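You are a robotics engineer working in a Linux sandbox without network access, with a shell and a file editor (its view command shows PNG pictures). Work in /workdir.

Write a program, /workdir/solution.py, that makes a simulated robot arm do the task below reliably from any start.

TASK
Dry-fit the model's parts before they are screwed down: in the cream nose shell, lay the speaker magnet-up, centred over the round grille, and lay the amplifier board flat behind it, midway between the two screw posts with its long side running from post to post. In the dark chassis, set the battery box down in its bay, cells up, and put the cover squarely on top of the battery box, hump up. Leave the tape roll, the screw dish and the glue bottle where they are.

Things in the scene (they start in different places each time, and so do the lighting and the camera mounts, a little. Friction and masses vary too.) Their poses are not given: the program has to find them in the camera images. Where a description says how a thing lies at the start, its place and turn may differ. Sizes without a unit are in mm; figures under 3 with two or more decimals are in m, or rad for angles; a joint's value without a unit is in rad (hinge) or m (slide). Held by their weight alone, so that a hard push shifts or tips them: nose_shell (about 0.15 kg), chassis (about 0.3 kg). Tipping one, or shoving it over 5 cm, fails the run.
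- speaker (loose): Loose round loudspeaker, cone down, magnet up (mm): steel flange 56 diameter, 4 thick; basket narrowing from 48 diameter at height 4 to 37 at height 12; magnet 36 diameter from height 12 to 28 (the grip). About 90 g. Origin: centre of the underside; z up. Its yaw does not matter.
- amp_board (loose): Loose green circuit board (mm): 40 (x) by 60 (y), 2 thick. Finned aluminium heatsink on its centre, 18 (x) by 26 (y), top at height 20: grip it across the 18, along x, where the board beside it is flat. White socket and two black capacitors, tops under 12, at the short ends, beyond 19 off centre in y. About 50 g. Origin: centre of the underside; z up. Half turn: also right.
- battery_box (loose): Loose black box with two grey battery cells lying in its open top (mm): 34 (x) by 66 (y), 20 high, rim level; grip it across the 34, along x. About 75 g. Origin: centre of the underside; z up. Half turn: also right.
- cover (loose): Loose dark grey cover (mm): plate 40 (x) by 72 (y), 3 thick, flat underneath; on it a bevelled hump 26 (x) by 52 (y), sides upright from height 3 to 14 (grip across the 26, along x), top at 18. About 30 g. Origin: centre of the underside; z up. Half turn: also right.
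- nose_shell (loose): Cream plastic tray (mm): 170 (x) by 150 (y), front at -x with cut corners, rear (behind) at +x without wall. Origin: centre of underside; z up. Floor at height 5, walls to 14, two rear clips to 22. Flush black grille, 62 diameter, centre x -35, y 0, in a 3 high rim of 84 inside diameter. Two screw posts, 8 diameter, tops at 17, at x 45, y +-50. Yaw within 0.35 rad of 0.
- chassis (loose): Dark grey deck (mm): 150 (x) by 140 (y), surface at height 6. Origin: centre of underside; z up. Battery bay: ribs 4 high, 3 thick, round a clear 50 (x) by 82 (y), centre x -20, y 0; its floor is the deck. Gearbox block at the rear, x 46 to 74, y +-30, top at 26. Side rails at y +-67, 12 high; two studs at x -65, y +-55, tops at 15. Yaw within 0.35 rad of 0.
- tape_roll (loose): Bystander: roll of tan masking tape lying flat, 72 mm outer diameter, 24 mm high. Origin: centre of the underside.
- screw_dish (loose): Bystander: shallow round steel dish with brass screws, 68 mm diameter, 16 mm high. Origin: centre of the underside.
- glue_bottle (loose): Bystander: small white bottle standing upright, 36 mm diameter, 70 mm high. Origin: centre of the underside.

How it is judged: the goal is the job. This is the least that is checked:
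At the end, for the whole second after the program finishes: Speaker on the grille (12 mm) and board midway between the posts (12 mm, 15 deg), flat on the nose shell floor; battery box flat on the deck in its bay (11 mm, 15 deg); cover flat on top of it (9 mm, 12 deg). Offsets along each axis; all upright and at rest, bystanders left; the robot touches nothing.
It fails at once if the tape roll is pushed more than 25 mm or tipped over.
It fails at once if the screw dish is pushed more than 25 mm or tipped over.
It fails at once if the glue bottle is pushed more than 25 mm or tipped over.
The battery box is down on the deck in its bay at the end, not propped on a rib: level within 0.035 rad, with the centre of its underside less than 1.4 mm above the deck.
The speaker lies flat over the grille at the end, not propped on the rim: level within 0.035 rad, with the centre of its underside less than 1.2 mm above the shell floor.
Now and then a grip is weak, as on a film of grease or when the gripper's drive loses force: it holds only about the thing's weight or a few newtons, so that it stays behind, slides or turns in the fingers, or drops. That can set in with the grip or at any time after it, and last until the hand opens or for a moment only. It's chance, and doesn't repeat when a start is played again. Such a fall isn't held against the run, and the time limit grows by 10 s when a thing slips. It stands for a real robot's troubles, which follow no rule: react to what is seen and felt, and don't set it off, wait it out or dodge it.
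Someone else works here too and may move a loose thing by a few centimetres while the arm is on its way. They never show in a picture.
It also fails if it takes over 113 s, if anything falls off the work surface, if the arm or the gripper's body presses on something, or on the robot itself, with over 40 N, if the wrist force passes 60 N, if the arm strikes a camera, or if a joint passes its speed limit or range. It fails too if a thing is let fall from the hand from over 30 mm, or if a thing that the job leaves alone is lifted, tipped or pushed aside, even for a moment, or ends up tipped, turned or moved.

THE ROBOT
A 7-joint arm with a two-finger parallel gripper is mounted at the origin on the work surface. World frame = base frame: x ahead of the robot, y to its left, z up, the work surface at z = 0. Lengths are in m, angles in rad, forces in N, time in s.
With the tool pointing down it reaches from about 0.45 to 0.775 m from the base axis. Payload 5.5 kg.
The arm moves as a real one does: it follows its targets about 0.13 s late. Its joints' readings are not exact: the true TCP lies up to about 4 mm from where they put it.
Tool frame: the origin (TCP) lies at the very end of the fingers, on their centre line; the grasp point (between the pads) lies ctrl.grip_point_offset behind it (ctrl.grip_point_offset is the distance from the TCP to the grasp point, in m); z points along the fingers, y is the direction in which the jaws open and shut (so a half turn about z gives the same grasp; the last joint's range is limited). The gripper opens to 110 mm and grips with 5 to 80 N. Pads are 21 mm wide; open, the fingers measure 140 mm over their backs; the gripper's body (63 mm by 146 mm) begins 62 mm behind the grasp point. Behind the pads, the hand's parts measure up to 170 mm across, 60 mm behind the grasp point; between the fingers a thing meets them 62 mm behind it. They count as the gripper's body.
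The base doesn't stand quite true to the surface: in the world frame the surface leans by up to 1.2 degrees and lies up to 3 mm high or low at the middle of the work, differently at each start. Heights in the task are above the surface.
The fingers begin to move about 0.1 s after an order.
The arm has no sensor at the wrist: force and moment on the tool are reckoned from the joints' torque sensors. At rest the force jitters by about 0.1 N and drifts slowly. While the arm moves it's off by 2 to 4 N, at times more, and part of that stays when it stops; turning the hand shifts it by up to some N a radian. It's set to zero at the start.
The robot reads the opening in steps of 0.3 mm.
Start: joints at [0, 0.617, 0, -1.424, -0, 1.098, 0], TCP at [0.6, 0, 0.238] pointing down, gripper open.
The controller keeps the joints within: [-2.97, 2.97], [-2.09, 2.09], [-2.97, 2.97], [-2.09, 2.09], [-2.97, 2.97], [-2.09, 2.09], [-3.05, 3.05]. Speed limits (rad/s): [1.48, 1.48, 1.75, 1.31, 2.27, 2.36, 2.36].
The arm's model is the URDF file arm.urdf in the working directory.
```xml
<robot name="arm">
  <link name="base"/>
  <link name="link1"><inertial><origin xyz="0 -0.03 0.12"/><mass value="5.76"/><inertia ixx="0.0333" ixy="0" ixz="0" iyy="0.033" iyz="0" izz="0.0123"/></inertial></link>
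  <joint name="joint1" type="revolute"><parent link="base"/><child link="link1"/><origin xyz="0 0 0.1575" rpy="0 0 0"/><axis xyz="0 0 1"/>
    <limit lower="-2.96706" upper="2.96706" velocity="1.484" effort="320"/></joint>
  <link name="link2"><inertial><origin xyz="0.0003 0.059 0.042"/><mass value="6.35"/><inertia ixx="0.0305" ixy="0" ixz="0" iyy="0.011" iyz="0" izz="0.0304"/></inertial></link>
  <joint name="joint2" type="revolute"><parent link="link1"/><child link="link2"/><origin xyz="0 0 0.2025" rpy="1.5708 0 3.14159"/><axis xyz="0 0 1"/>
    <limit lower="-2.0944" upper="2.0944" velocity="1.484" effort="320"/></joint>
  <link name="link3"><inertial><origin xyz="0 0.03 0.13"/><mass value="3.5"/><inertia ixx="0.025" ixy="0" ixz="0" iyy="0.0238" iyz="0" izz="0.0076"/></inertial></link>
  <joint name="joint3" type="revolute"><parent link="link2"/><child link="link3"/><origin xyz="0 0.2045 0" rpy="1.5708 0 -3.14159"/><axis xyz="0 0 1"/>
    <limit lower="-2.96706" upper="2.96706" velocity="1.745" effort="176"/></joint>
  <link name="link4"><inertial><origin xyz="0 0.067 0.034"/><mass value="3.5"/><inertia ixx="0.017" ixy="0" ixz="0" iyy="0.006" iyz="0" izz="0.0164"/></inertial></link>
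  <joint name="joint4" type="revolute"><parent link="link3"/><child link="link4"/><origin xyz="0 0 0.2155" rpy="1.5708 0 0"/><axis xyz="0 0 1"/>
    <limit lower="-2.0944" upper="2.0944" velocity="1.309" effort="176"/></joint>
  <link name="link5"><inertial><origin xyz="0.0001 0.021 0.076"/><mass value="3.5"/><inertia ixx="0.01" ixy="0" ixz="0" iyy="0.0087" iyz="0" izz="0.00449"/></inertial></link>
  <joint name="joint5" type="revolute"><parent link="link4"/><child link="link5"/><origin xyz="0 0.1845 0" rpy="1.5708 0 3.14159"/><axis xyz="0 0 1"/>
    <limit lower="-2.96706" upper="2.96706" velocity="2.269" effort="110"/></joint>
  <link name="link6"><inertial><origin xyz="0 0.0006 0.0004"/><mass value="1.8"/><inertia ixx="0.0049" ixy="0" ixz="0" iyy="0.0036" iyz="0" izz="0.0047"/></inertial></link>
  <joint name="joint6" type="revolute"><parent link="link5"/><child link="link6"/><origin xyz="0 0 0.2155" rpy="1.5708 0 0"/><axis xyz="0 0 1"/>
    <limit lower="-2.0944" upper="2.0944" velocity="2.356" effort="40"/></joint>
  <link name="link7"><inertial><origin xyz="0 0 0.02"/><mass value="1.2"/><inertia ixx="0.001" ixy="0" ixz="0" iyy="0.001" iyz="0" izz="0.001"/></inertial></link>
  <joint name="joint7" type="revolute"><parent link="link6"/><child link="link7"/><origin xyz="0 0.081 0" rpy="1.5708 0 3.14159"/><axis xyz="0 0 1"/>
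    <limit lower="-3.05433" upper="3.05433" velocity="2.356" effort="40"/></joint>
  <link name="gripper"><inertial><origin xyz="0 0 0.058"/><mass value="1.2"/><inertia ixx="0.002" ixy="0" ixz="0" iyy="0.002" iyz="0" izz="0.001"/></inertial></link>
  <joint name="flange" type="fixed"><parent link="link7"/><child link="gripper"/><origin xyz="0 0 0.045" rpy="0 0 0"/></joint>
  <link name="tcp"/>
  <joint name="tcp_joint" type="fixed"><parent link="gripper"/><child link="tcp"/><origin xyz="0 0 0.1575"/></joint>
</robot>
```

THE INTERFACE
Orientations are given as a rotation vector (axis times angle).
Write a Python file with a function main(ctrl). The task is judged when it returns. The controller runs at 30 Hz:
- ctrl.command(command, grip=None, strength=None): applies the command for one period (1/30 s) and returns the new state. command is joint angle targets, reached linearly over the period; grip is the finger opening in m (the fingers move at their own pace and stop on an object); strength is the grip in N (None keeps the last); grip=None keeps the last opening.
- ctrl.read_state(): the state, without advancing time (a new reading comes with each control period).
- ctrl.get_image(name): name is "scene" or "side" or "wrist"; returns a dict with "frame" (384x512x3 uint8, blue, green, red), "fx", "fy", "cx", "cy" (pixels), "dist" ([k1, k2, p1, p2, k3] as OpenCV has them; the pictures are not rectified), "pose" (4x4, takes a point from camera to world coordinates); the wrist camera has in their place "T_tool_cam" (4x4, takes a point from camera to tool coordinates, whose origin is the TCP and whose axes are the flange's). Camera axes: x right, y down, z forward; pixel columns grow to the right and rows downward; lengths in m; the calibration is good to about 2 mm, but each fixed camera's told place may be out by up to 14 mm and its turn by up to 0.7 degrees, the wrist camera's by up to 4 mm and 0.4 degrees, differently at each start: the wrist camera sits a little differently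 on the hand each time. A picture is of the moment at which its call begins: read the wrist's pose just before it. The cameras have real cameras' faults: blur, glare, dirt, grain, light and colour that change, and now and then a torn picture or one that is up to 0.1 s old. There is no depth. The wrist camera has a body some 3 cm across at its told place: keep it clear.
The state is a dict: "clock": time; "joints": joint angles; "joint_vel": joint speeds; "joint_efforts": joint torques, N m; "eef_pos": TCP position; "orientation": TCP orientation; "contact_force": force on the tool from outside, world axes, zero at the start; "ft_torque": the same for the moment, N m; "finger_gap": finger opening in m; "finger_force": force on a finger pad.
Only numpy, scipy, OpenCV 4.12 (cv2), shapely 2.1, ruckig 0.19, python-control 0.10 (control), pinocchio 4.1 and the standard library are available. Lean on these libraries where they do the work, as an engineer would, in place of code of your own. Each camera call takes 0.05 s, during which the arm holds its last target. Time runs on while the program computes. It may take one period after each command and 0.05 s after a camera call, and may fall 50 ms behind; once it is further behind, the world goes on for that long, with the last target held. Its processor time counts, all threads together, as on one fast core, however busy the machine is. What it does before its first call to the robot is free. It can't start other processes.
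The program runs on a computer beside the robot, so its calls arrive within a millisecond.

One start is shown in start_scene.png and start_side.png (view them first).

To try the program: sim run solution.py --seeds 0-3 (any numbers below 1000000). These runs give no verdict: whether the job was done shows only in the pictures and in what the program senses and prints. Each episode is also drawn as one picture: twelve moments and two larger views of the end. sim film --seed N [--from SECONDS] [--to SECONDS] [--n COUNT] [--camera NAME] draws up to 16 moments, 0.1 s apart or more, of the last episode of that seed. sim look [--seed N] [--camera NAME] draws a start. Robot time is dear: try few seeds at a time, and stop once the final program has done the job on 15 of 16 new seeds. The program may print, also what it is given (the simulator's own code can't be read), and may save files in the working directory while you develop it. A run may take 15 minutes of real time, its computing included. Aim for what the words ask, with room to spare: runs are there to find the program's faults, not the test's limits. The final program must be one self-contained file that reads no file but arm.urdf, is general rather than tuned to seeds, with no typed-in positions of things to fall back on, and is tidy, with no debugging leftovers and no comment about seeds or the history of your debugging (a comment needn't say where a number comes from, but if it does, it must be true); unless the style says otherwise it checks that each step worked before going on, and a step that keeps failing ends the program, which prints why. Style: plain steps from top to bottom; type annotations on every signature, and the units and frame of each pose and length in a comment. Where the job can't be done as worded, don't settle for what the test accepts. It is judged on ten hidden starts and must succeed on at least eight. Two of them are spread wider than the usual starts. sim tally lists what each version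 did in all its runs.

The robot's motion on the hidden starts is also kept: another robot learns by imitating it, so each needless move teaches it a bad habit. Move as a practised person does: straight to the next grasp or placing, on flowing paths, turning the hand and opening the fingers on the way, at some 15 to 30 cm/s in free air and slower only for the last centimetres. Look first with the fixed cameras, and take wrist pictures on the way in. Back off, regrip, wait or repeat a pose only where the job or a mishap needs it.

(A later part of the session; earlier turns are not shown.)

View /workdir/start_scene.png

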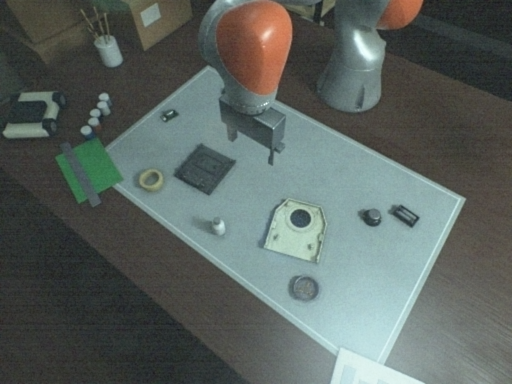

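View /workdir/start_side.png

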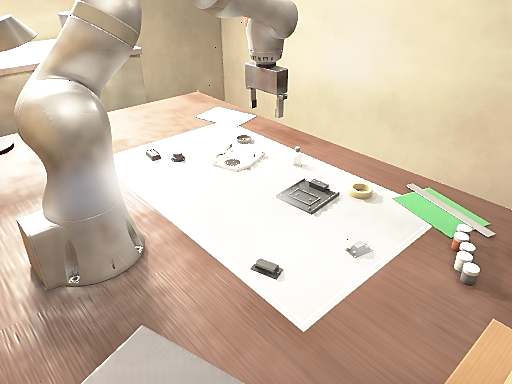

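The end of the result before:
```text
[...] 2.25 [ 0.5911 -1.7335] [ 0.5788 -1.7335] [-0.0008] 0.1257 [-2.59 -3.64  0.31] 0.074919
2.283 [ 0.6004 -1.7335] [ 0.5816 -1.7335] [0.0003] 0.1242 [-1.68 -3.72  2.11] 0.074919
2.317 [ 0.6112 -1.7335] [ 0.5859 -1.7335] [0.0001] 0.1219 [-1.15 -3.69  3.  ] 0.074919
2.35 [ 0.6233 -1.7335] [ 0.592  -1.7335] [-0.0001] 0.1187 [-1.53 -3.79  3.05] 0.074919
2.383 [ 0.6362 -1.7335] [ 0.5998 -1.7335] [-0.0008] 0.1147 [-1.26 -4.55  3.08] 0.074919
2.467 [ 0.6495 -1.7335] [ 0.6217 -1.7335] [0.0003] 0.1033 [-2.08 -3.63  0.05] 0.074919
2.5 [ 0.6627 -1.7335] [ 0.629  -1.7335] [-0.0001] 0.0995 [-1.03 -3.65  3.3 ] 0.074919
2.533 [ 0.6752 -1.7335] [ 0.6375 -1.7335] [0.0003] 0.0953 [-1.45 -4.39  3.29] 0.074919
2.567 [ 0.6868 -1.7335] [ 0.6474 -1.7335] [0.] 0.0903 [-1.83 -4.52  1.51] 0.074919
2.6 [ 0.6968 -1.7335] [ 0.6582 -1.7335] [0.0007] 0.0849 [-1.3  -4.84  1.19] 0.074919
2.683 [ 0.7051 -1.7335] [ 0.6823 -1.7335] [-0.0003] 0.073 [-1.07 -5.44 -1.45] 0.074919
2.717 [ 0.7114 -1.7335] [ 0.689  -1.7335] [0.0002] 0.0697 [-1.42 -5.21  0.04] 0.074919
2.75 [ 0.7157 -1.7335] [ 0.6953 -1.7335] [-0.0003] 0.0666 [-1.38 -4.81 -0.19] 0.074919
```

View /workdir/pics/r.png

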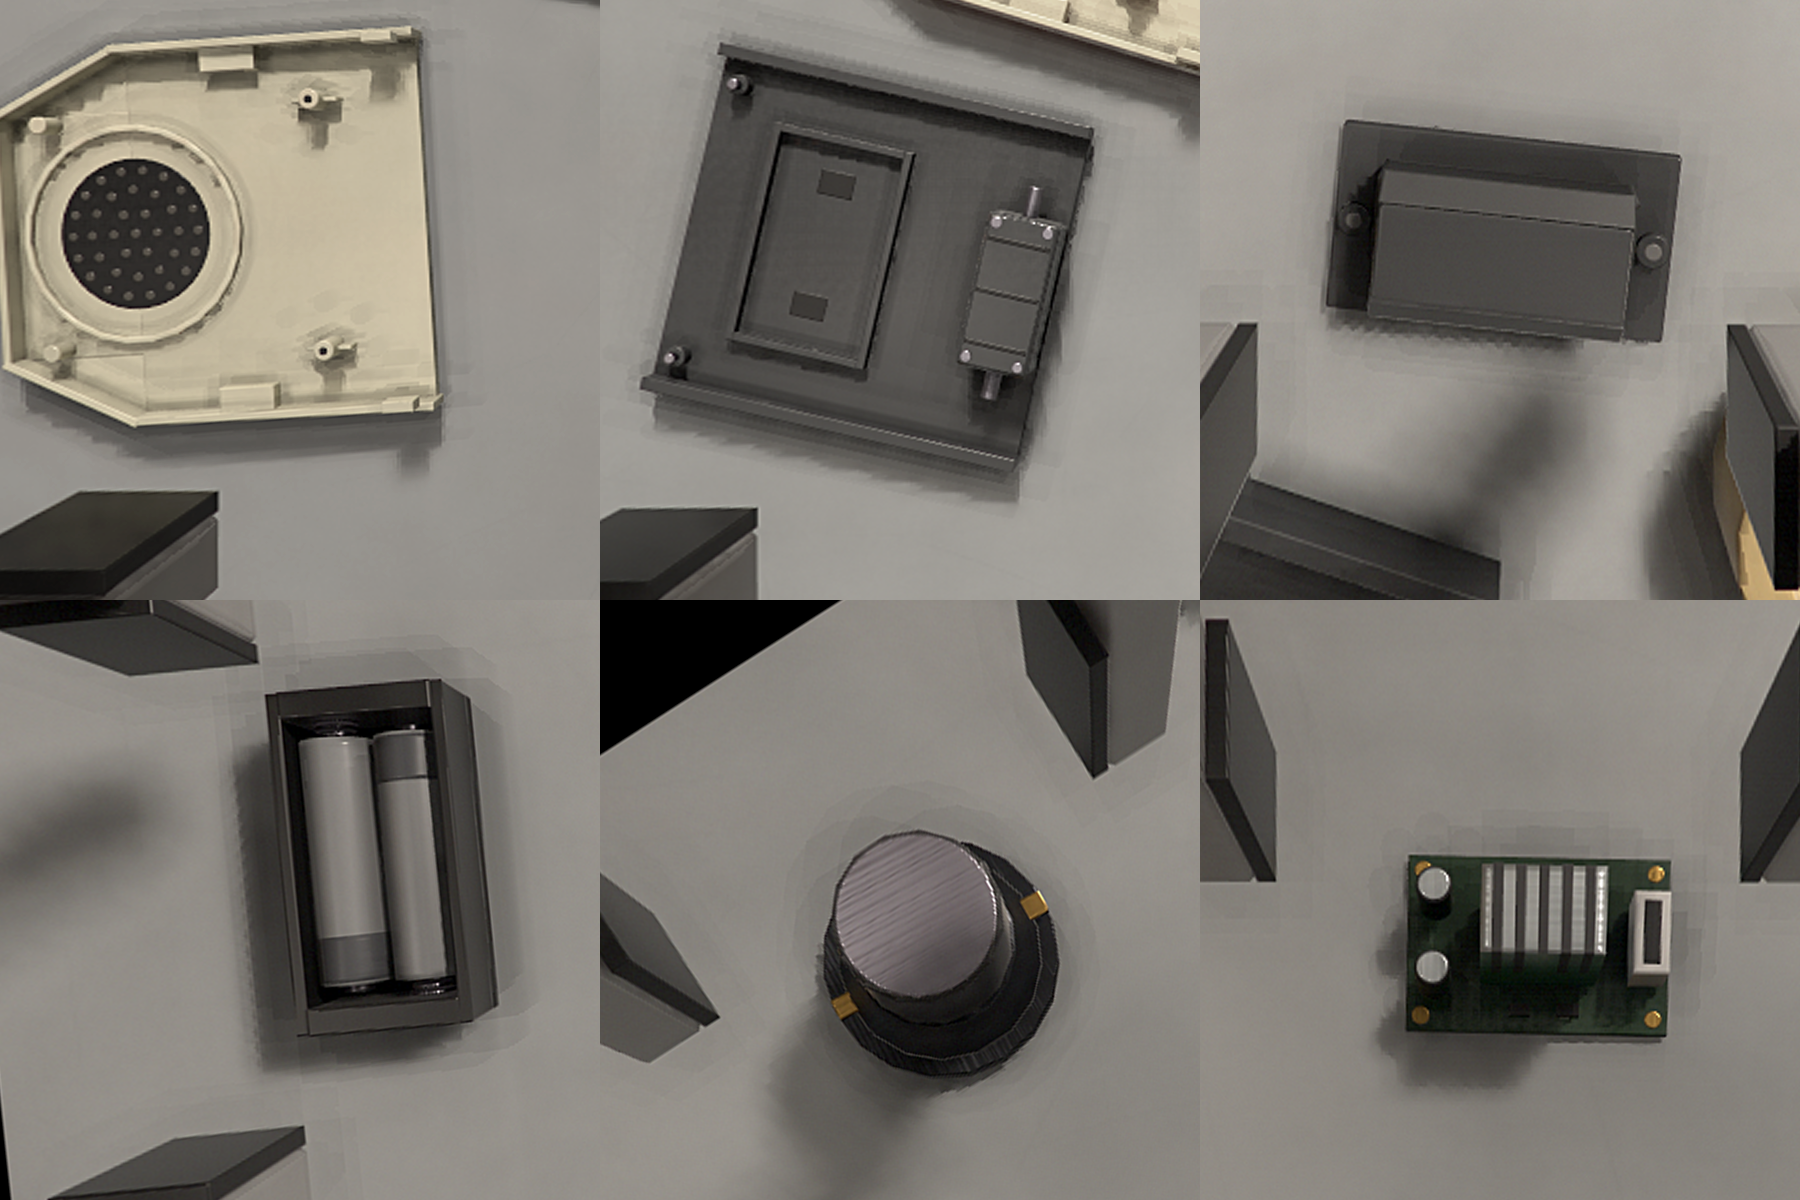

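```bash
cd /workdir; cat > dev/vision.py <<'E'
"""Dry-fit the speaker, amplifier board, battery box and cover in the nose shell and chassis.

The fixed cameras say roughly where things lie. On the way in to each grasp and each placing,
the edges of a model of the thing are fitted to wrist pictures and the hand steers to the result.

Units: m, rad, N, s, except for the shape tables, which are in mm. A pose is a 4x4 matrix that
takes a point from a thing's own frame (origin at the centre of its underside, z up) or from the
tool frame to the world frame, unless its comment names another frame.
"""
from dataclasses import dataclass, field
from typing import Any, Callable, Sequence

import cv2
import numpy as np
import pinocchio as pin
import ruckig
from scipy.optimize import linear_sum_assignment
from scipy.spatial import ConvexHull

Array = np.ndarray
cv2.setNumThreads(1)


class StepFailed(Exception):
    """A step of the job cannot be completed; the message says why."""


# ---------------------------------------------------------------- poses

def make_pose(position: Sequence[float], yaw: float = 0.0) -> Array:
    """Level pose at a position (m), turned by yaw (rad) about z."""
    pose = np.eye(4)
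    pose[:3, :3] = pin.exp3(np.array([0.0, 0.0, yaw]))
    pose[:3, 3] = position
    return pose


def apply(pose: Array, points: Array) -> Array:
    """Points (m) taken from the pose's own frame to its parent frame."""
    return points @ pose[:3, :3].T + pose[:3, 3]


def yaw_of(pose: Array) -> float:
    """Heading (rad) of the pose's x axis in its parent frame."""
    return float(np.arctan2(pose[1, 0], pose[0, 0]))


def lean_of(pose: Array) -> float:
    """Angle (rad) between the pose's z axis and its parent frame's."""
    return float(np.arccos(np.clip(pose[2, 2], -1.0, 1.0)))


def wrap_half_turn(angle: float) -> float:
    """The angle (rad) nearest to zero that differs by whole half turns."""
    return (angle + np.pi / 2) % np.pi - np.pi / 2


# ---------------------------------------------------------------- shapes

@dataclass
class Solid:
    """A convex piece of a thing, between two level outlines (corners in m, the thing's frame)."""
    bottom: Array
    top: Array
    shade: tuple[float, float]  # brightness of top and sides, as a share of the mat's
    edges: str                  # those that show in a picture: t(op), b(ottom), u(pright)


def prism(outline: Array, low: float, high: float, shade: tuple[float, float] = (0.3, 0.2),
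          edges: str = "t", top: Array | None = None) -> Solid:
    """Solid from an outline and two heights (mm); it tapers if a top outline is given."""
    upper = outline if top is None else top
    return Solid(np.c_[outline, np.full(len(outline), low)] / 1000,
                 np.c_[upper, np.full(len(upper), high)] / 1000, shade, edges)


def rect(size_x: float, size_y: float, x: float = 0.0, y: float = 0.0) -> Array:
    """Outline of a rectangle centred at x, y (mm)."""
    return np.array([[-1, -1], [1, -1], [1, 1], [-1, 1]]) * [size_x / 2, size_y / 2] + [x, y]


def disc(diameter: float, x: float = 0.0, y: float = 0.0) -> Array:
    """Outline of a circle centred at x, y (mm)."""
    angles = np.linspace(0, 2 * np.pi, 24 if diameter > 20 else 8, endpoint=False)
    return np.c_[np.cos(angles), np.sin(angles)] * diameter / 2 + [x, y]


def strip(start: Array, end: Array, width: float) -> Array:
    """Outline of a straight wall along a centre line (mm)."""
    along = (end - start) / np.linalg.norm(end - start)
    across = np.array([-along[1], along[0]]) * width / 2
    return np.array([start - across, end - across, end + across, start + across])


class Shape:
    """A thing made of solids, listed from the bottom up, with points sampled along its edges."""

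    def __init__(self, solids: list[Solid], spacing: float) -> None:
        """spacing: distance (m) between edge points."""
        self.solids = solids
        self.corners = np.vstack([np.vstack([s.bottom, s.top]) for s in solids])  # m, own frame
        self.radius = float(np.linalg.norm(self.corners[:, :2], axis=1).max())    # m
        self.height = float(self.corners[:, 2].max())                             # m
        faces = [np.unique(ConvexHull(np.vstack([s.bottom, s.top])).equations.round(6), axis=0)
                 for s in solids]
        self.faces = np.vstack(faces)  # outward normal and offset of each face
        self.first_face = np.cumsum([0] + [len(f) for f in faces[:-1]])
        points, tangents = [], []
        for solid in solids:
            lines = {"t": (solid.top, np.roll(solid.top, -1, axis=0)),
                     "b": (solid.bottom, np.roll(solid.bottom, -1, axis=0)),
                     "u": (solid.bottom, solid.top)}
            for kind in solid.edges:
                for start, end in zip(*lines[kind]):
                    length = np.linalg.norm(end - start)
                    count = max(1, round(length / spacing))
                    points += [start + (end - start) * (i + 0.5) / count for i in range(count)]
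                    tangents += [(end - start) / length] * count
        self.points, self.tangents = np.array(points), np.array(tangents)  # own frame
        self.depths = (self.faces[:, :3] @ self.points.T + self.faces[:, 3:] + 1e-4).astype("f4")

    def edges_seen(self, pose: Array, eye: Array) -> tuple[Array, Array]:
        """Edge points (m) and tangents, own frame, not hidden from an eye (m, pose's parent frame)."""
        local_eye = apply(np.linalg.inv(pose), eye)
        rate = (self.faces[:, :3] @ local_eye + self.faces[:, 3]).astype("f4")[:, None] - self.depths
        crossing = -self.depths / np.where(rate == 0, np.float32(1e-9), rate)
        enters = np.maximum.reduceat(np.where(rate < 0, crossing, 0), self.first_face)
        leaves = np.minimum.reduceat(np.where(rate >= 0, crossing, 1), self.first_face)
        seen = ~(np.maximum(enters, 0) < leaves).any(axis=0)
        return self.points[seen], self.tangents[seen]


def shell_shape() -> Shape:
    """Nose shell: floor, grille, rim, walls and screw posts."""
    outline = np.array([[85, 75], [-40, 75], [-85, 50], [-85, -50], [-40, -75], [85, -75]], float)
    rim = disc(87, -35)
    return Shape([prism(outline, 0, 5), prism(disc(62, -35), 4, 5.2)]
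                 + [prism(strip(a, b, 3), 0, 14) for a, b in zip(outline, outline[1:])]
                 + [prism(disc(8, 45, y), 5, 17) for y in (-50, 50)], 0.005)


def chassis_shape() -> Shape:
    """Chassis: deck, bay ribs, side rails and gearbox."""
    return Shape([prism(rect(150, 140), 0, 6)]
                 + [prism(rect(3, 88, x), 6, 10) for x in (-46.5, 6.5)]
                 + [prism(rect(50, 3, -20, y), 6, 10) for y in (-42.5, 42.5)]
                 + [prism(rect(150, 6, 0, y), 0, 12, edges="tb") for y in (-67, 67)]
                 + [prism(rect(28, 60, 60), 6, 26)], 0.006)


def finger_shape(gap: float) -> Shape:
    """Pads and fingers at an opening (m), in the tool frame."""
    inner = gap * 500
    return Shape([prism(rect(21, 4, 0, side * (inner + 2)), -25, 0, edges="tbu") for side in (-1, 1)]
                 + [prism(rect(21, 11, 0, side * (inner + 9.5)), -70, 0, edges="tu") for side in (-1, 1)],
                 0.0025)


SPEAKER = Shape([prism(disc(55.5), 0, 4, (0.18, 0.15), "tb"),
                 prism(disc(48), 4, 12, (0.15, 0.15), "", top=disc(37)),
                 prism(disc(36), 12, 28, (0.7, 0.25))], 0.003)
BOARD = Shape([prism(rect(40, 60), 0, 2, (0.2, 0.2)),
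               prism(rect(18, 26), 2, 20, (0.85, 0.35))], 0.003)
BATTERY = Shape([prism(rect(34, 66), 0, 20, (0.22, 0.15), "tbu"),
                 prism(rect(28, 56), 19, 20.2, (0.12, 0.12))]
                + [prism(rect(11, 50, x), 19, 20.2, (0.7, 0.7), "") for x in (-7, 7)], 0.003)
COVER = Shape([prism(rect(40, 72), 0, 3, (0.3, 0.25)),
               prism(rect(26, 52), 3, 14, (0.3, 0.2), "t"),
               prism(rect(26, 52), 14, 18, (0.36, 0.3), "t", top=rect(18, 52))], 0.003)
DISH = Shape([prism(disc(68), 0, 16, (0.5, 0.35)), prism(disc(54), 15, 16, (0.65, 0.65))], 0.005)
SHELL, CHASSIS = shell_shape(), chassis_shape()


# ---------------------------------------------------------------- pictures

class View:
    """One picture with its camera's calibration and a mask of the pixels that can be used."""

    def __init__(self, image: dict[str, Any], camera: Array) -> None:
        """camera: pose of the camera in the world."""
        self.frame = image["frame"].astype("f4")
        self.frame *= 128 / max(float(np.percentile(self.frame[::8, ::8], 75)), 20)
        self.matrix = np.array([[image["fx"], 0, image["cx"]], [0, image["fy"], image["cy"]], [0, 0, 1]])
        self.distortion = np.asarray(image["dist"], float)
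        self.camera = camera
        self.eye = camera[:3, 3]  # m, world
        self.usable = np.zeros(self.frame.shape[:2], np.uint8)
        self.usable[4:-4, 4:-4] = 1

    def project(self, points: Array) -> Array:
        """Pixels (column, row) of points (m, world)."""
        local = (points - self.eye) @ self.camera[:3, :3]
        flat = local[..., :2] / np.maximum(local[..., 2:], 0.01)
        square = np.minimum(flat[..., :1] ** 2 + flat[..., 1:] ** 2, 1.0)
        flat = flat * (1 + square * (self.distortion[0] + square * self.distortion[1]))
        return flat * self.matrix.diagonal()[:2] + self.matrix[:2, 2]

    def mask_out(self, points: Array, margin: int = 5) -> None:
        """Stop using the pixels covered by the hull of points (m, world), plus a margin (pixels)."""
        hull = cv2.convexHull(self.project(points).round().astype(np.int32))
        cv2.fillConvexPoly(self.usable, hull, 0)
        cv2.polylines(self.usable, [hull], True, 0, 2 * margin)

    def is_usable(self, pixels: Array) -> Array:
        """Whether each pixel (column, row) is in the picture and not masked."""
        index = np.clip(pixels.round().astype(int), 0, np.array(self.usable.shape[::-1]) - 1)
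        return self.usable[index[..., 1], index[..., 0]] > 0

    def onto_level(self, points: Array, height: float) -> Array:
        """x, y (m, world) where the sight lines through points (m, world) meet a level plane."""
        rays = points - self.eye
        return self.eye[:2] + rays[:, :2] * (height - self.eye[2]) / rays[:, 2:]

    def plan(self, corner: Array, size: tuple[int, int], cell: float) -> tuple[Array, Array]:
        """The picture redrawn on a level grid, and which cells are usable.

        Columns run along world x and rows along world y from corner (m, world), cell (m) apart.
        """
        columns, rows = np.meshgrid(np.arange(size[0]), np.arange(size[1]))
        points = corner + np.dstack([columns, rows, np.zeros_like(rows)]) * cell
        pixels = self.project(points).astype("f4")
        pixels_per_cell = cell * self.matrix[0, 0] / np.linalg.norm(points.mean(axis=(0, 1)) - self.eye)
        frame = cv2.blur(self.frame, (3, 3)) if pixels_per_cell > 2 else self.frame
        return (cv2.remap(frame, pixels, None, cv2.INTER_LINEAR, borderMode=cv2.BORDER_REPLICATE),
                cv2.remap(self.usable, pixels, None, cv2.INTER_NEAREST))


def edge_field(plan: Array, usable: Array) -> Array:
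    """Edge direction at each cell as a doubled angle, of length near 1 on a clear edge."""
    gx, gy = cv2.Sobel(plan, -1, 1, 0, scale=1 / 8), cv2.Sobel(plan, -1, 0, 1, scale=1 / 8)
    mean = np.full((1, 3), 1 / 3, "f4")
    xx, yy, xy = (cv2.transform(a * b, mean) for a, b in ((gx, gx), (gy, gy), (gx, gy)))
    weight = cv2.erode(usable, None) / (xx + yy + 6.0 ** 2)
    return cv2.GaussianBlur(cv2.merge([(xx - yy) * weight, 2 * xy * weight]), (3, 3), 0.7)


def search(view: View, shape: Shape, around: Array, reach: Sequence[float], yaws: Array,
           cell: float, count: int) -> list[Array]:
    """The best few level poses of a shape within reach (m, in x and y) of a point (m, world)."""
    level = around[2] + min(shape.height / 2, 0.008)
    half = int((shape.radius + 0.012) / cell)
    steps = (np.asarray(reach) / cell).astype(int)
    corner = np.r_[around[:2] - (steps + half) * cell, level]
    edges = edge_field(*view.plan(corner, tuple(2 * (steps + half) + 1), cell))
    scores = []
    for yaw in yaws:
        pose = make_pose(around, yaw)
        points, tangents = shape.edges_seen(pose, view.eye)
        flat = view.onto_level(apply(pose, points), level)
        along = view.onto_level(apply(pose, points + 1e-3 * tangents), level) - flat
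        doubled = 2 * np.arctan2(along[:, 0], -along[:, 1])
        cells = np.clip(((flat - around[:2]) / cell).round().astype(int) + half, 0, 2 * half)
        template = np.zeros((2 * half + 1, 2 * half + 1, 2), "f4")
        template[cells[:, 1], cells[:, 0]] = np.c_[np.cos(doubled), np.sin(doubled)]
        scores.append(cv2.matchTemplate(edges, template, cv2.TM_CCORR) / np.sqrt(len(points)))
    scores, poses = np.array(scores), []
    for _ in range(count):
        turn, row, column = np.unravel_index(scores.argmax(), scores.shape)
        poses.append(make_pose(around + np.r_[(np.array([column, row]) - steps) * cell, 0], yaws[turn]))
        scores[max(turn - 1, 0):turn + 2, max(row - 2, 0):row + 3, max(column - 2, 0):column + 3] = -np.inf
    return poses


def edge_offsets(view: View, pixels: Array, normals: Array, span: int) -> tuple[Array, Array]:
    """Distance (pixels) along each normal to the likeliest edge within span, and its clarity (0..1)."""
    steps = np.arange(-span - 2, span + 3)
    line = pixels[:, None] + normals[:, None] * steps[:, None]
    sideways = normals[:, None, ::-1] * [-1.5, 1.5]
    profile = sum(cv2.remap(view.frame, (line + k * sideways).astype("f4"), None, cv2.INTER_LINEAR,
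                            borderMode=cv2.BORDER_REPLICATE) for k in (-1, 0, 1)) / 3
    slope = np.sqrt(((profile[:, 2:] - profile[:, :-2]) ** 2).mean(axis=2)) / 2
    before, middle, after = slope[:, :-2], slope[:, 1:-1], slope[:, 2:]
    peaks = np.where((middle >= before) & (middle > after), middle, 0)
    best = (np.sqrt(peaks) * np.exp(-0.5 * (steps[2:-2] / (0.7 * span)) ** 2)).argmax(axis=1)
    at = np.arange(len(pixels)), best
    shift = 0.5 * (after[at] - before[at]) / np.maximum(2 * middle[at] - before[at] - after[at], 1e-3)
    return steps[2:-2][best] + np.clip(shift, -0.5, 0.5), peaks[at] ** 2 / (peaks[at] ** 2 + 3.0 ** 2)


@dataclass
class Fit:
    """A shape laid over a picture."""
    pose: Array
    match: float    # share of the edge points in view that lie on an edge in the picture
    in_view: float  # share of the edge points that face the camera and are not cut off or masked


def refine(view: View, shape: Shape, start: Array, freedom: Array,
           spans: Sequence[int] = (8, 5, 3, 3)) -> Fit:
    """Move a pose until the shape's edges lie on the picture's.

    freedom: how far the pose may be expected to move along (m) and about (rad) its own axes.
    spans: how far to look for an edge (pixels) in each round.
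    """
    pose, moved = start.copy(), np.zeros(6)
    facing, facing_tangents = shape.edges_seen(pose, view.eye)
    match = in_view = 0.0
    for span in spans:
        usable = view.is_usable(view.project(apply(pose, facing)))
        points, tangents, in_view = facing[usable], facing_tangents[usable], float(usable.mean())
        if len(points) < 15:
            return Fit(start, 0.0, in_view)
        nudged = points + 1e-4 * np.concatenate([np.zeros((1, 3)), np.eye(3)])[:, None]
        projected = view.project(apply(pose, nudged))
        pixels, rates = projected[0], (projected[1:] - projected[0]) / 1e-4
        along = np.einsum("anp,na->np", rates, tangents)
        normals = along[:, ::-1] * [-1, 1] / np.linalg.norm(along, axis=1, keepdims=True)
        pull = np.einsum("anp,np->na", rates, normals)
        jacobian = np.c_[pull, np.cross(points, pull)] * freedom
        offsets, clarity = edge_offsets(view, pixels, normals, span)
        step = np.zeros(6)
        for scale in (0.6 * span, 0.4 * span, 0.3 * span):
            weights = clarity / (1 + ((offsets - jacobian @ step) / scale) ** 2) ** 2 / 4
            step = np.linalg.solve(jacobian.T * weights @ jacobian + np.eye(6),
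                                   jacobian.T @ (weights * offsets) - moved)
        moved += step
        pose = pose @ pin.exp6(step * freedom).homogeneous
        match = float((clarity * np.exp(-0.5 * ((offsets - jacobian @ step) / 1.3) ** 2)).mean())
    return Fit(pose, match, in_view)
E
cat > dev/common.py <<'E'
import sys,pickle,time; sys.path.insert(0,'/workdir/dev')
import os
if os.path.exists('/workdir/solution.py'):
    sys.path.insert(0,'/workdir'); from solution import *
else:
    from vision import *
np.set_printoptions(precision=2,suppress=True,linewidth=170)
def load(n): return pickle.load(open(f'/workdir/data/{n}.pkl','rb'))
def TT(s):
    t=np.eye(4);t[:3,:3]=pin.exp3(np.array(s['orientation']));t[:3,3]=s['eef_pos'];return t
def draw(img,v,shape,pose,col=(0,0,255),k=1):
    p,_=shape.edges_seen(pose,v.eye); px=v.project(apply(pose,p))
    for u in px[v.is_usable(px)]: cv2.circle(img,tuple((((u+.5)*k-.5)*16).astype(int).tolist()),14,col,-1,cv2.LINE_AA,4)
def grid(ims,n,name='r'):
    ims=list(ims)
    while len(ims)%n: ims.append(ims[0]*0)
    cv2.imwrite(f'/workdir/pics/{name}.png',np.vstack([np.hstack(ims[i:i+n]) for i in range(0,len(ims),n)]))
E
cat > dev/t_fing.py <<'E'
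from common import *
ims=[];A=[]
for i in range(20):
    d=load(f's{i}'); o=[]
    for im in d['wrist'][:2]:
        v=View(im,im['T_tool_cam']); t=time.time(); sh=finger_shape(d['state']['finger_gap'])
        fs=[refine(v,sh,make_pose([x,y,0]),np.array([.004]*3+[1e-5]*3),(10,6,3,3)) for x in(-.003,0,.003) for y in (-.003,0,.003)]
        f=max(fs,key=lambda f:f.match)
        o+=[f.pose[:3,3]*1000,round(f.match,2),sum(np.linalg.norm(g.pose-f.pose)<5e-4 for g in fs)]
    print(i,*o,time.time()-t); A.append(f.pose[:3,3]*1000)
    if i in(0,3,4,7):
        g=cv2.resize(im['frame'],None,fx=3,fy=3,interpolation=cv2.INTER_CUBIC); draw(g,v,sh,f.pose,k=3); ims.append(g[720:])
print(np.mean(A,0),np.std(A,0)); grid(ims,1)
E
python3 dev/t_fing.py
```

View /workdir/pics/r.png

```text
0 [ 1.84  0.14 -1.75] 0.55 1 [ 1.75  0.2  -1.62] 0.55 1 0.02458667755126953
1 [ 2.2   4.24 -0.79] 0.64 1 [ 2.19  4.24 -0.81] 0.64 1 0.023755311965942383
2 [3.64 0.88 0.45] 0.6 1 [3.65 0.87 0.44] 0.6 1 0.028908491134643555
3 [ 0.21  1.35 -1.6 ] 0.6 2 [ 0.21  1.35 -1.6 ] 0.6 2 0.0318601131439209
4 [0.1  1.12 2.46] 0.55 1 [0.1  1.12 2.46] 0.55 1 0.03149843215942383
5 [-2.25  0.66  1.66] 0.69 2 [-2.25  0.65  1.69] 0.69 2 0.029966115951538086
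6 [ 1.01 -0.27 -1.7 ] 0.59 1 [ 1.02 -0.26 -1.7 ] 0.57 1 0.02449941635131836
7 [ 0.64  2.4  -0.94] 0.62 2 [ 0.64  2.4  -0.94] 0.62 2 0.030841827392578125
8 [ 1.51  2.8  -0.57] 0.62 2 [ 1.49  2.8  -0.58] 0.63 2 0.02854299545288086
9 [ 0.33 -0.13 -1.01] 0.7 2 [ 0.33 -0.13 -1.01] 0.71 2 0.029668569564819336
10 [2.85 3.77 1.4 ] 0.6 2 [2.88 3.82 1.48] 0.59 2 0.03707623481750488
11 [3.74 0.35 1.32] 0.65 1 [3.8  0.32 1.32] 0.62 1 0.02696990966796875
12 [-0.99  1.95 -2.63] 0.7 1 [-0.98  1.96 -2.65] 0.71 1 0.025665760040283203
13 [ 0.39 -0.52 -1.7 ] 0.75 2 [ 0.39 -0.52 -1.7 ] 0.75 2 0.026129484176635742
14 [ 2.08  0.58 -0.92] 0.72 3 [ 2.05  0.6  -0.91] 0.71 3 0.02712106704711914
15 [ 0.37  4.65 -1.03] 0.58 1 [ 0.37  4.66 -1.06] 0.58 1 0.02640843391418457
16 [ 2.4   2.22 -2.22] 0.69 2 [ 2.37  2.24 -2.22] 0.68 2 0.031599998474121094
17 [-1.77  2.04 -2.22] 0.57 2 [-1.76  2.03 -2.21] 0.58 2 0.035511016845703125
18 [ 2.54  0.99 -2.89] 0.69 2 [ 2.55  0.98 -2.9 ] 0.69 2 0.0299985408782959
19 [ 1.7   3.56 -0.03] 0.56 2 [ 1.83  3.51 -0.04] 0.56 2 0.03267407417297363
[ 1.13  1.64 -0.73] [1.6  1.51 1.48]
```

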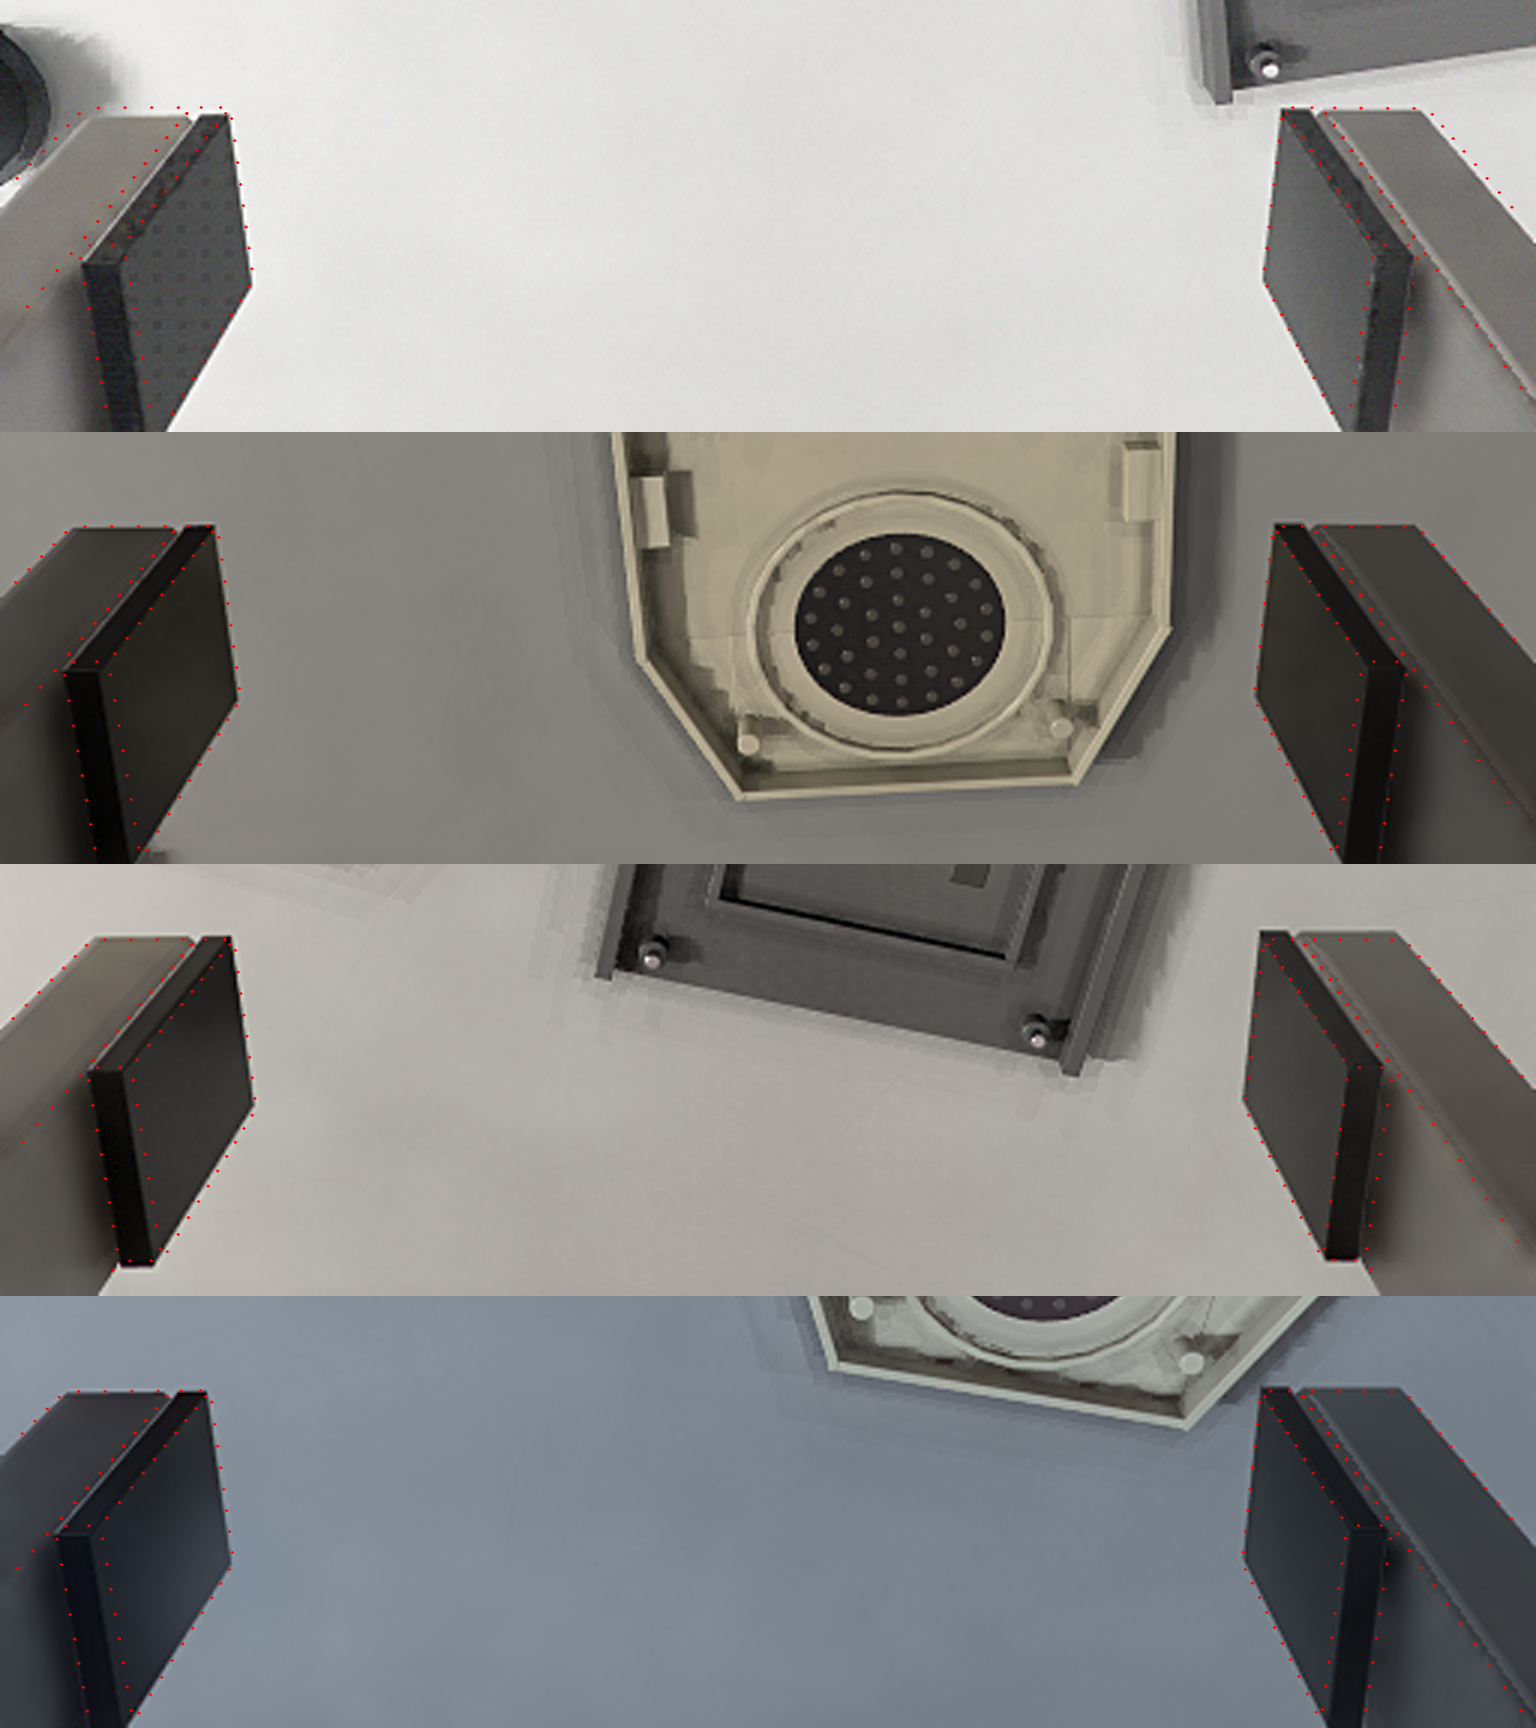

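```bash
cd /workdir; cat > dev/t_fing2.py <<'E'
from common import *
def fs(gap,p):
    inner=gap*500+p[0]
    return Shape([prism(rect(p[5], p[1], 0, side * (inner + p[1]/2)), -p[2], 0, edges="tbu") for side in (-1, 1)]
                 + [prism(rect(p[4], p[3]-p[1]-p[6], 0, side * (inner + (p[3]+p[1]+p[6])/2)), -70, 0, edges="tu") for side in (-1, 1)],0.0025)
V=[]
for i in range(20):
    d=load(f's{i}'); im=d['wrist'][0]; V.append((i,View(im,im['T_tool_cam']),d['state']['finger_gap']))
for i in (0,5,7):
    log,_=load(f'h{i}')
    for k in (1,2,4,5):
        _,s,im=[l for l in log if l[0]==k][-1]; V.append((i,View(im,im['T_tool_cam']),s['finger_gap']))
F=np.array([.004]*3+[.004]*3)
p=np.array([0,3.3,25,14.5,21,21,.3])
def init(p):
  return [max([refine(v,fs(g,p),make_pose([x,y,0]),F,(10,6,3,3)) for x in(-.003,0,.003) for y in (-.003,0,.003)],key=lambda f:f.match).pose for _,v,g in V]
S=init(p)
def ev(p):
    c={g:fs(g,p) for g in {x[2] for x in V}}
    return [refine(v,c[g],s,F,(4,3,3)) for (_,v,g),s in zip(V,S)]
best=np.mean([f.match for f in ev(p)])
for st in (.6,.6,.3,.3,.15):
    for k in range(7):
        for sg in(-1,1):
            q=p.copy();q[k]+=sg*st; r=ev(q); m=np.mean([f.match for f in r])
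            if m>best: best,p,S=m,q,[f.pose for f in r]
    print(p,best)
for (i,v,g),s in zip(V,init(p)): print(i,g,(np.linalg.inv(s)@v.camera-v.camera)[:3,3]*1000,s[:3,3]*1000,np.degrees(pin.log3(s[:3,:3])))
E
python3 dev/t_fing2.py
```

```text
[-0.6  2.7 25.6 14.5 20.4 21.   0.3] 0.7888839568464862
[-1.2  2.7 26.2 14.5 20.4 20.4  0.3] 0.8051510549185577
[-0.9  3.  26.2 14.5 20.1 20.4  0. ] 0.8364715268744584
[-0.9  3.  26.2 14.5 20.4 20.4  0. ] 0.8397459774474989
[-0.75  3.   26.05 14.5  20.4  20.4   0.  ] 0.8425085632338718
0 0.110514 [-1.21 -0.11  3.36] [ 1.21  0.17 -3.35] [-0.15 -0.01 -0.19]
1 0.110514 [-0.53 -4.08  2.81] [ 0.56  4.06 -2.83] [-0.08  0.   -0.15]
2 0.110514 [-2.08 -0.88  1.61] [ 2.06  0.83 -1.6 ] [ 0.06 -0.01  0.07]
3 0.110514 [ 1.18 -1.26  3.66] [-1.18  1.31 -3.67] [-0.09 -0.   -0.11]
4 0.110514 [ 1.49 -1.43 -1.05] [-1.45  1.34  1.03] [-0.09  0.01 -0.22]
5 0.110514 [ 3.58 -0.44  0.33] [-3.59  0.46 -0.32] [ 0.   -0.01  0.01]
6 0.110514 [ 0.92 -0.05  0.05] [-0.9   0.04 -0.07] [0.01 0.01 0.01]
7 0.110514 [ 0.78 -2.54  2.93] [-0.74  2.42 -2.95] [-0.05  0.01 -0.17]
8 0.110514 [-0.04 -2.71  2.83] [ 0.02  2.72 -2.83] [ 0.06 -0.    0.11]
9 0.110514 [0.9  0.2  3.16] [-0.97 -0.25 -3.12] [-0.03 -0.03 -0.08]
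10 0.110514 [-1.53 -3.87  0.24] [ 1.52  3.9  -0.24] [-0.11 -0.01 -0.16]
11 0.110514 [-2.32 -0.34  0.9 ] [ 2.31  0.19 -0.9 ] [ 0.07 -0.    0.02]
12 0.110514 [ 2.37 -1.61  4.51] [-2.36  1.72 -4.52] [-0.06  0.01 -0.02]
13 0.110514 [0.85 0.59 3.81] [-0.92 -0.65 -3.77] [ 0.03 -0.03  0.01]
14 0.110514 [-0.73 -0.42  2.88] [ 0.72  0.48 -2.87] [-0.08 -0.01 -0.09]
15 0.110514 [ 0.16 -3.78  1.5 ] [-0.13  3.83 -1.52] [-0.03  0.01 -0.01]
16 0.110514 [-1.03 -2.07  4.3 ] [ 1.04  2.04 -4.31] [ 0.    0.   -0.01]
17 0.110514 [ 3.34 -1.97  4.49] [-3.36  2.01 -4.47] [ 0.08 -0.    0.17]
18 0.110514 [-1.22 -0.77  4.92] [ 1.22  0.8  -4.92] [-0.   -0.    0.02]
19 0.110514 [-0.16 -3.43  2.07] [ 0.09  3.5  -2.03] [ 0.03 -0.02  0.1 ]
0 0.074919 [-0.83  0.06  3.93] [ 0.81  0.06 -3.93] [-0.16 -0.01 -0.17]
0 0.074919 [-0.86  0.05  3.95] [ 0.85  0.11 -3.95] [-0.16 -0.01 -0.15]
0 0.074919 [-0.72  0.02  3.97] [ 0.8   0.11 -4.02] [-0.13  0.03 -0.12]
0 0.074919 [-0.81  0.09  4.06] [ 0.79  0.1  -4.06] [-0.16 -0.01 -0.12]
5 0.074919 [ 4.06 -0.44  0.79] [-3.97  0.48 -0.84] [0.   0.03 0.03]
5 0.074919 [ 4.06 -0.4   0.87] [-3.99  0.42 -0.91] [0.01 0.03 0.03]
5 0.074919 [ 3.93 -0.49  0.86] [-3.93  0.42 -0.86] [0.06 0.   0.05]
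5 0.074919 [ 3.96 -0.39  0.9 ] [-3.94  0.43 -0.91] [0.01 0.01 0.05]
7 0.074919 [ 1.31 -2.48  3.72] [-1.24  2.45 -3.76] [-0.04  0.02 -0.1 ]
7 0.074919 [ 1.32 -2.5   3.66] [-1.27  2.43 -3.69] [-0.06  0.02 -0.14]
7 0.074919 [ 1.23 -2.5   3.73] [-1.17  2.42 -3.76] [-0.05  0.02 -0.13]
7 0.074919 [ 1.24 -2.49  3.71] [-1.17  2.42 -3.75] [-0.05  0.02 -0.13]
```

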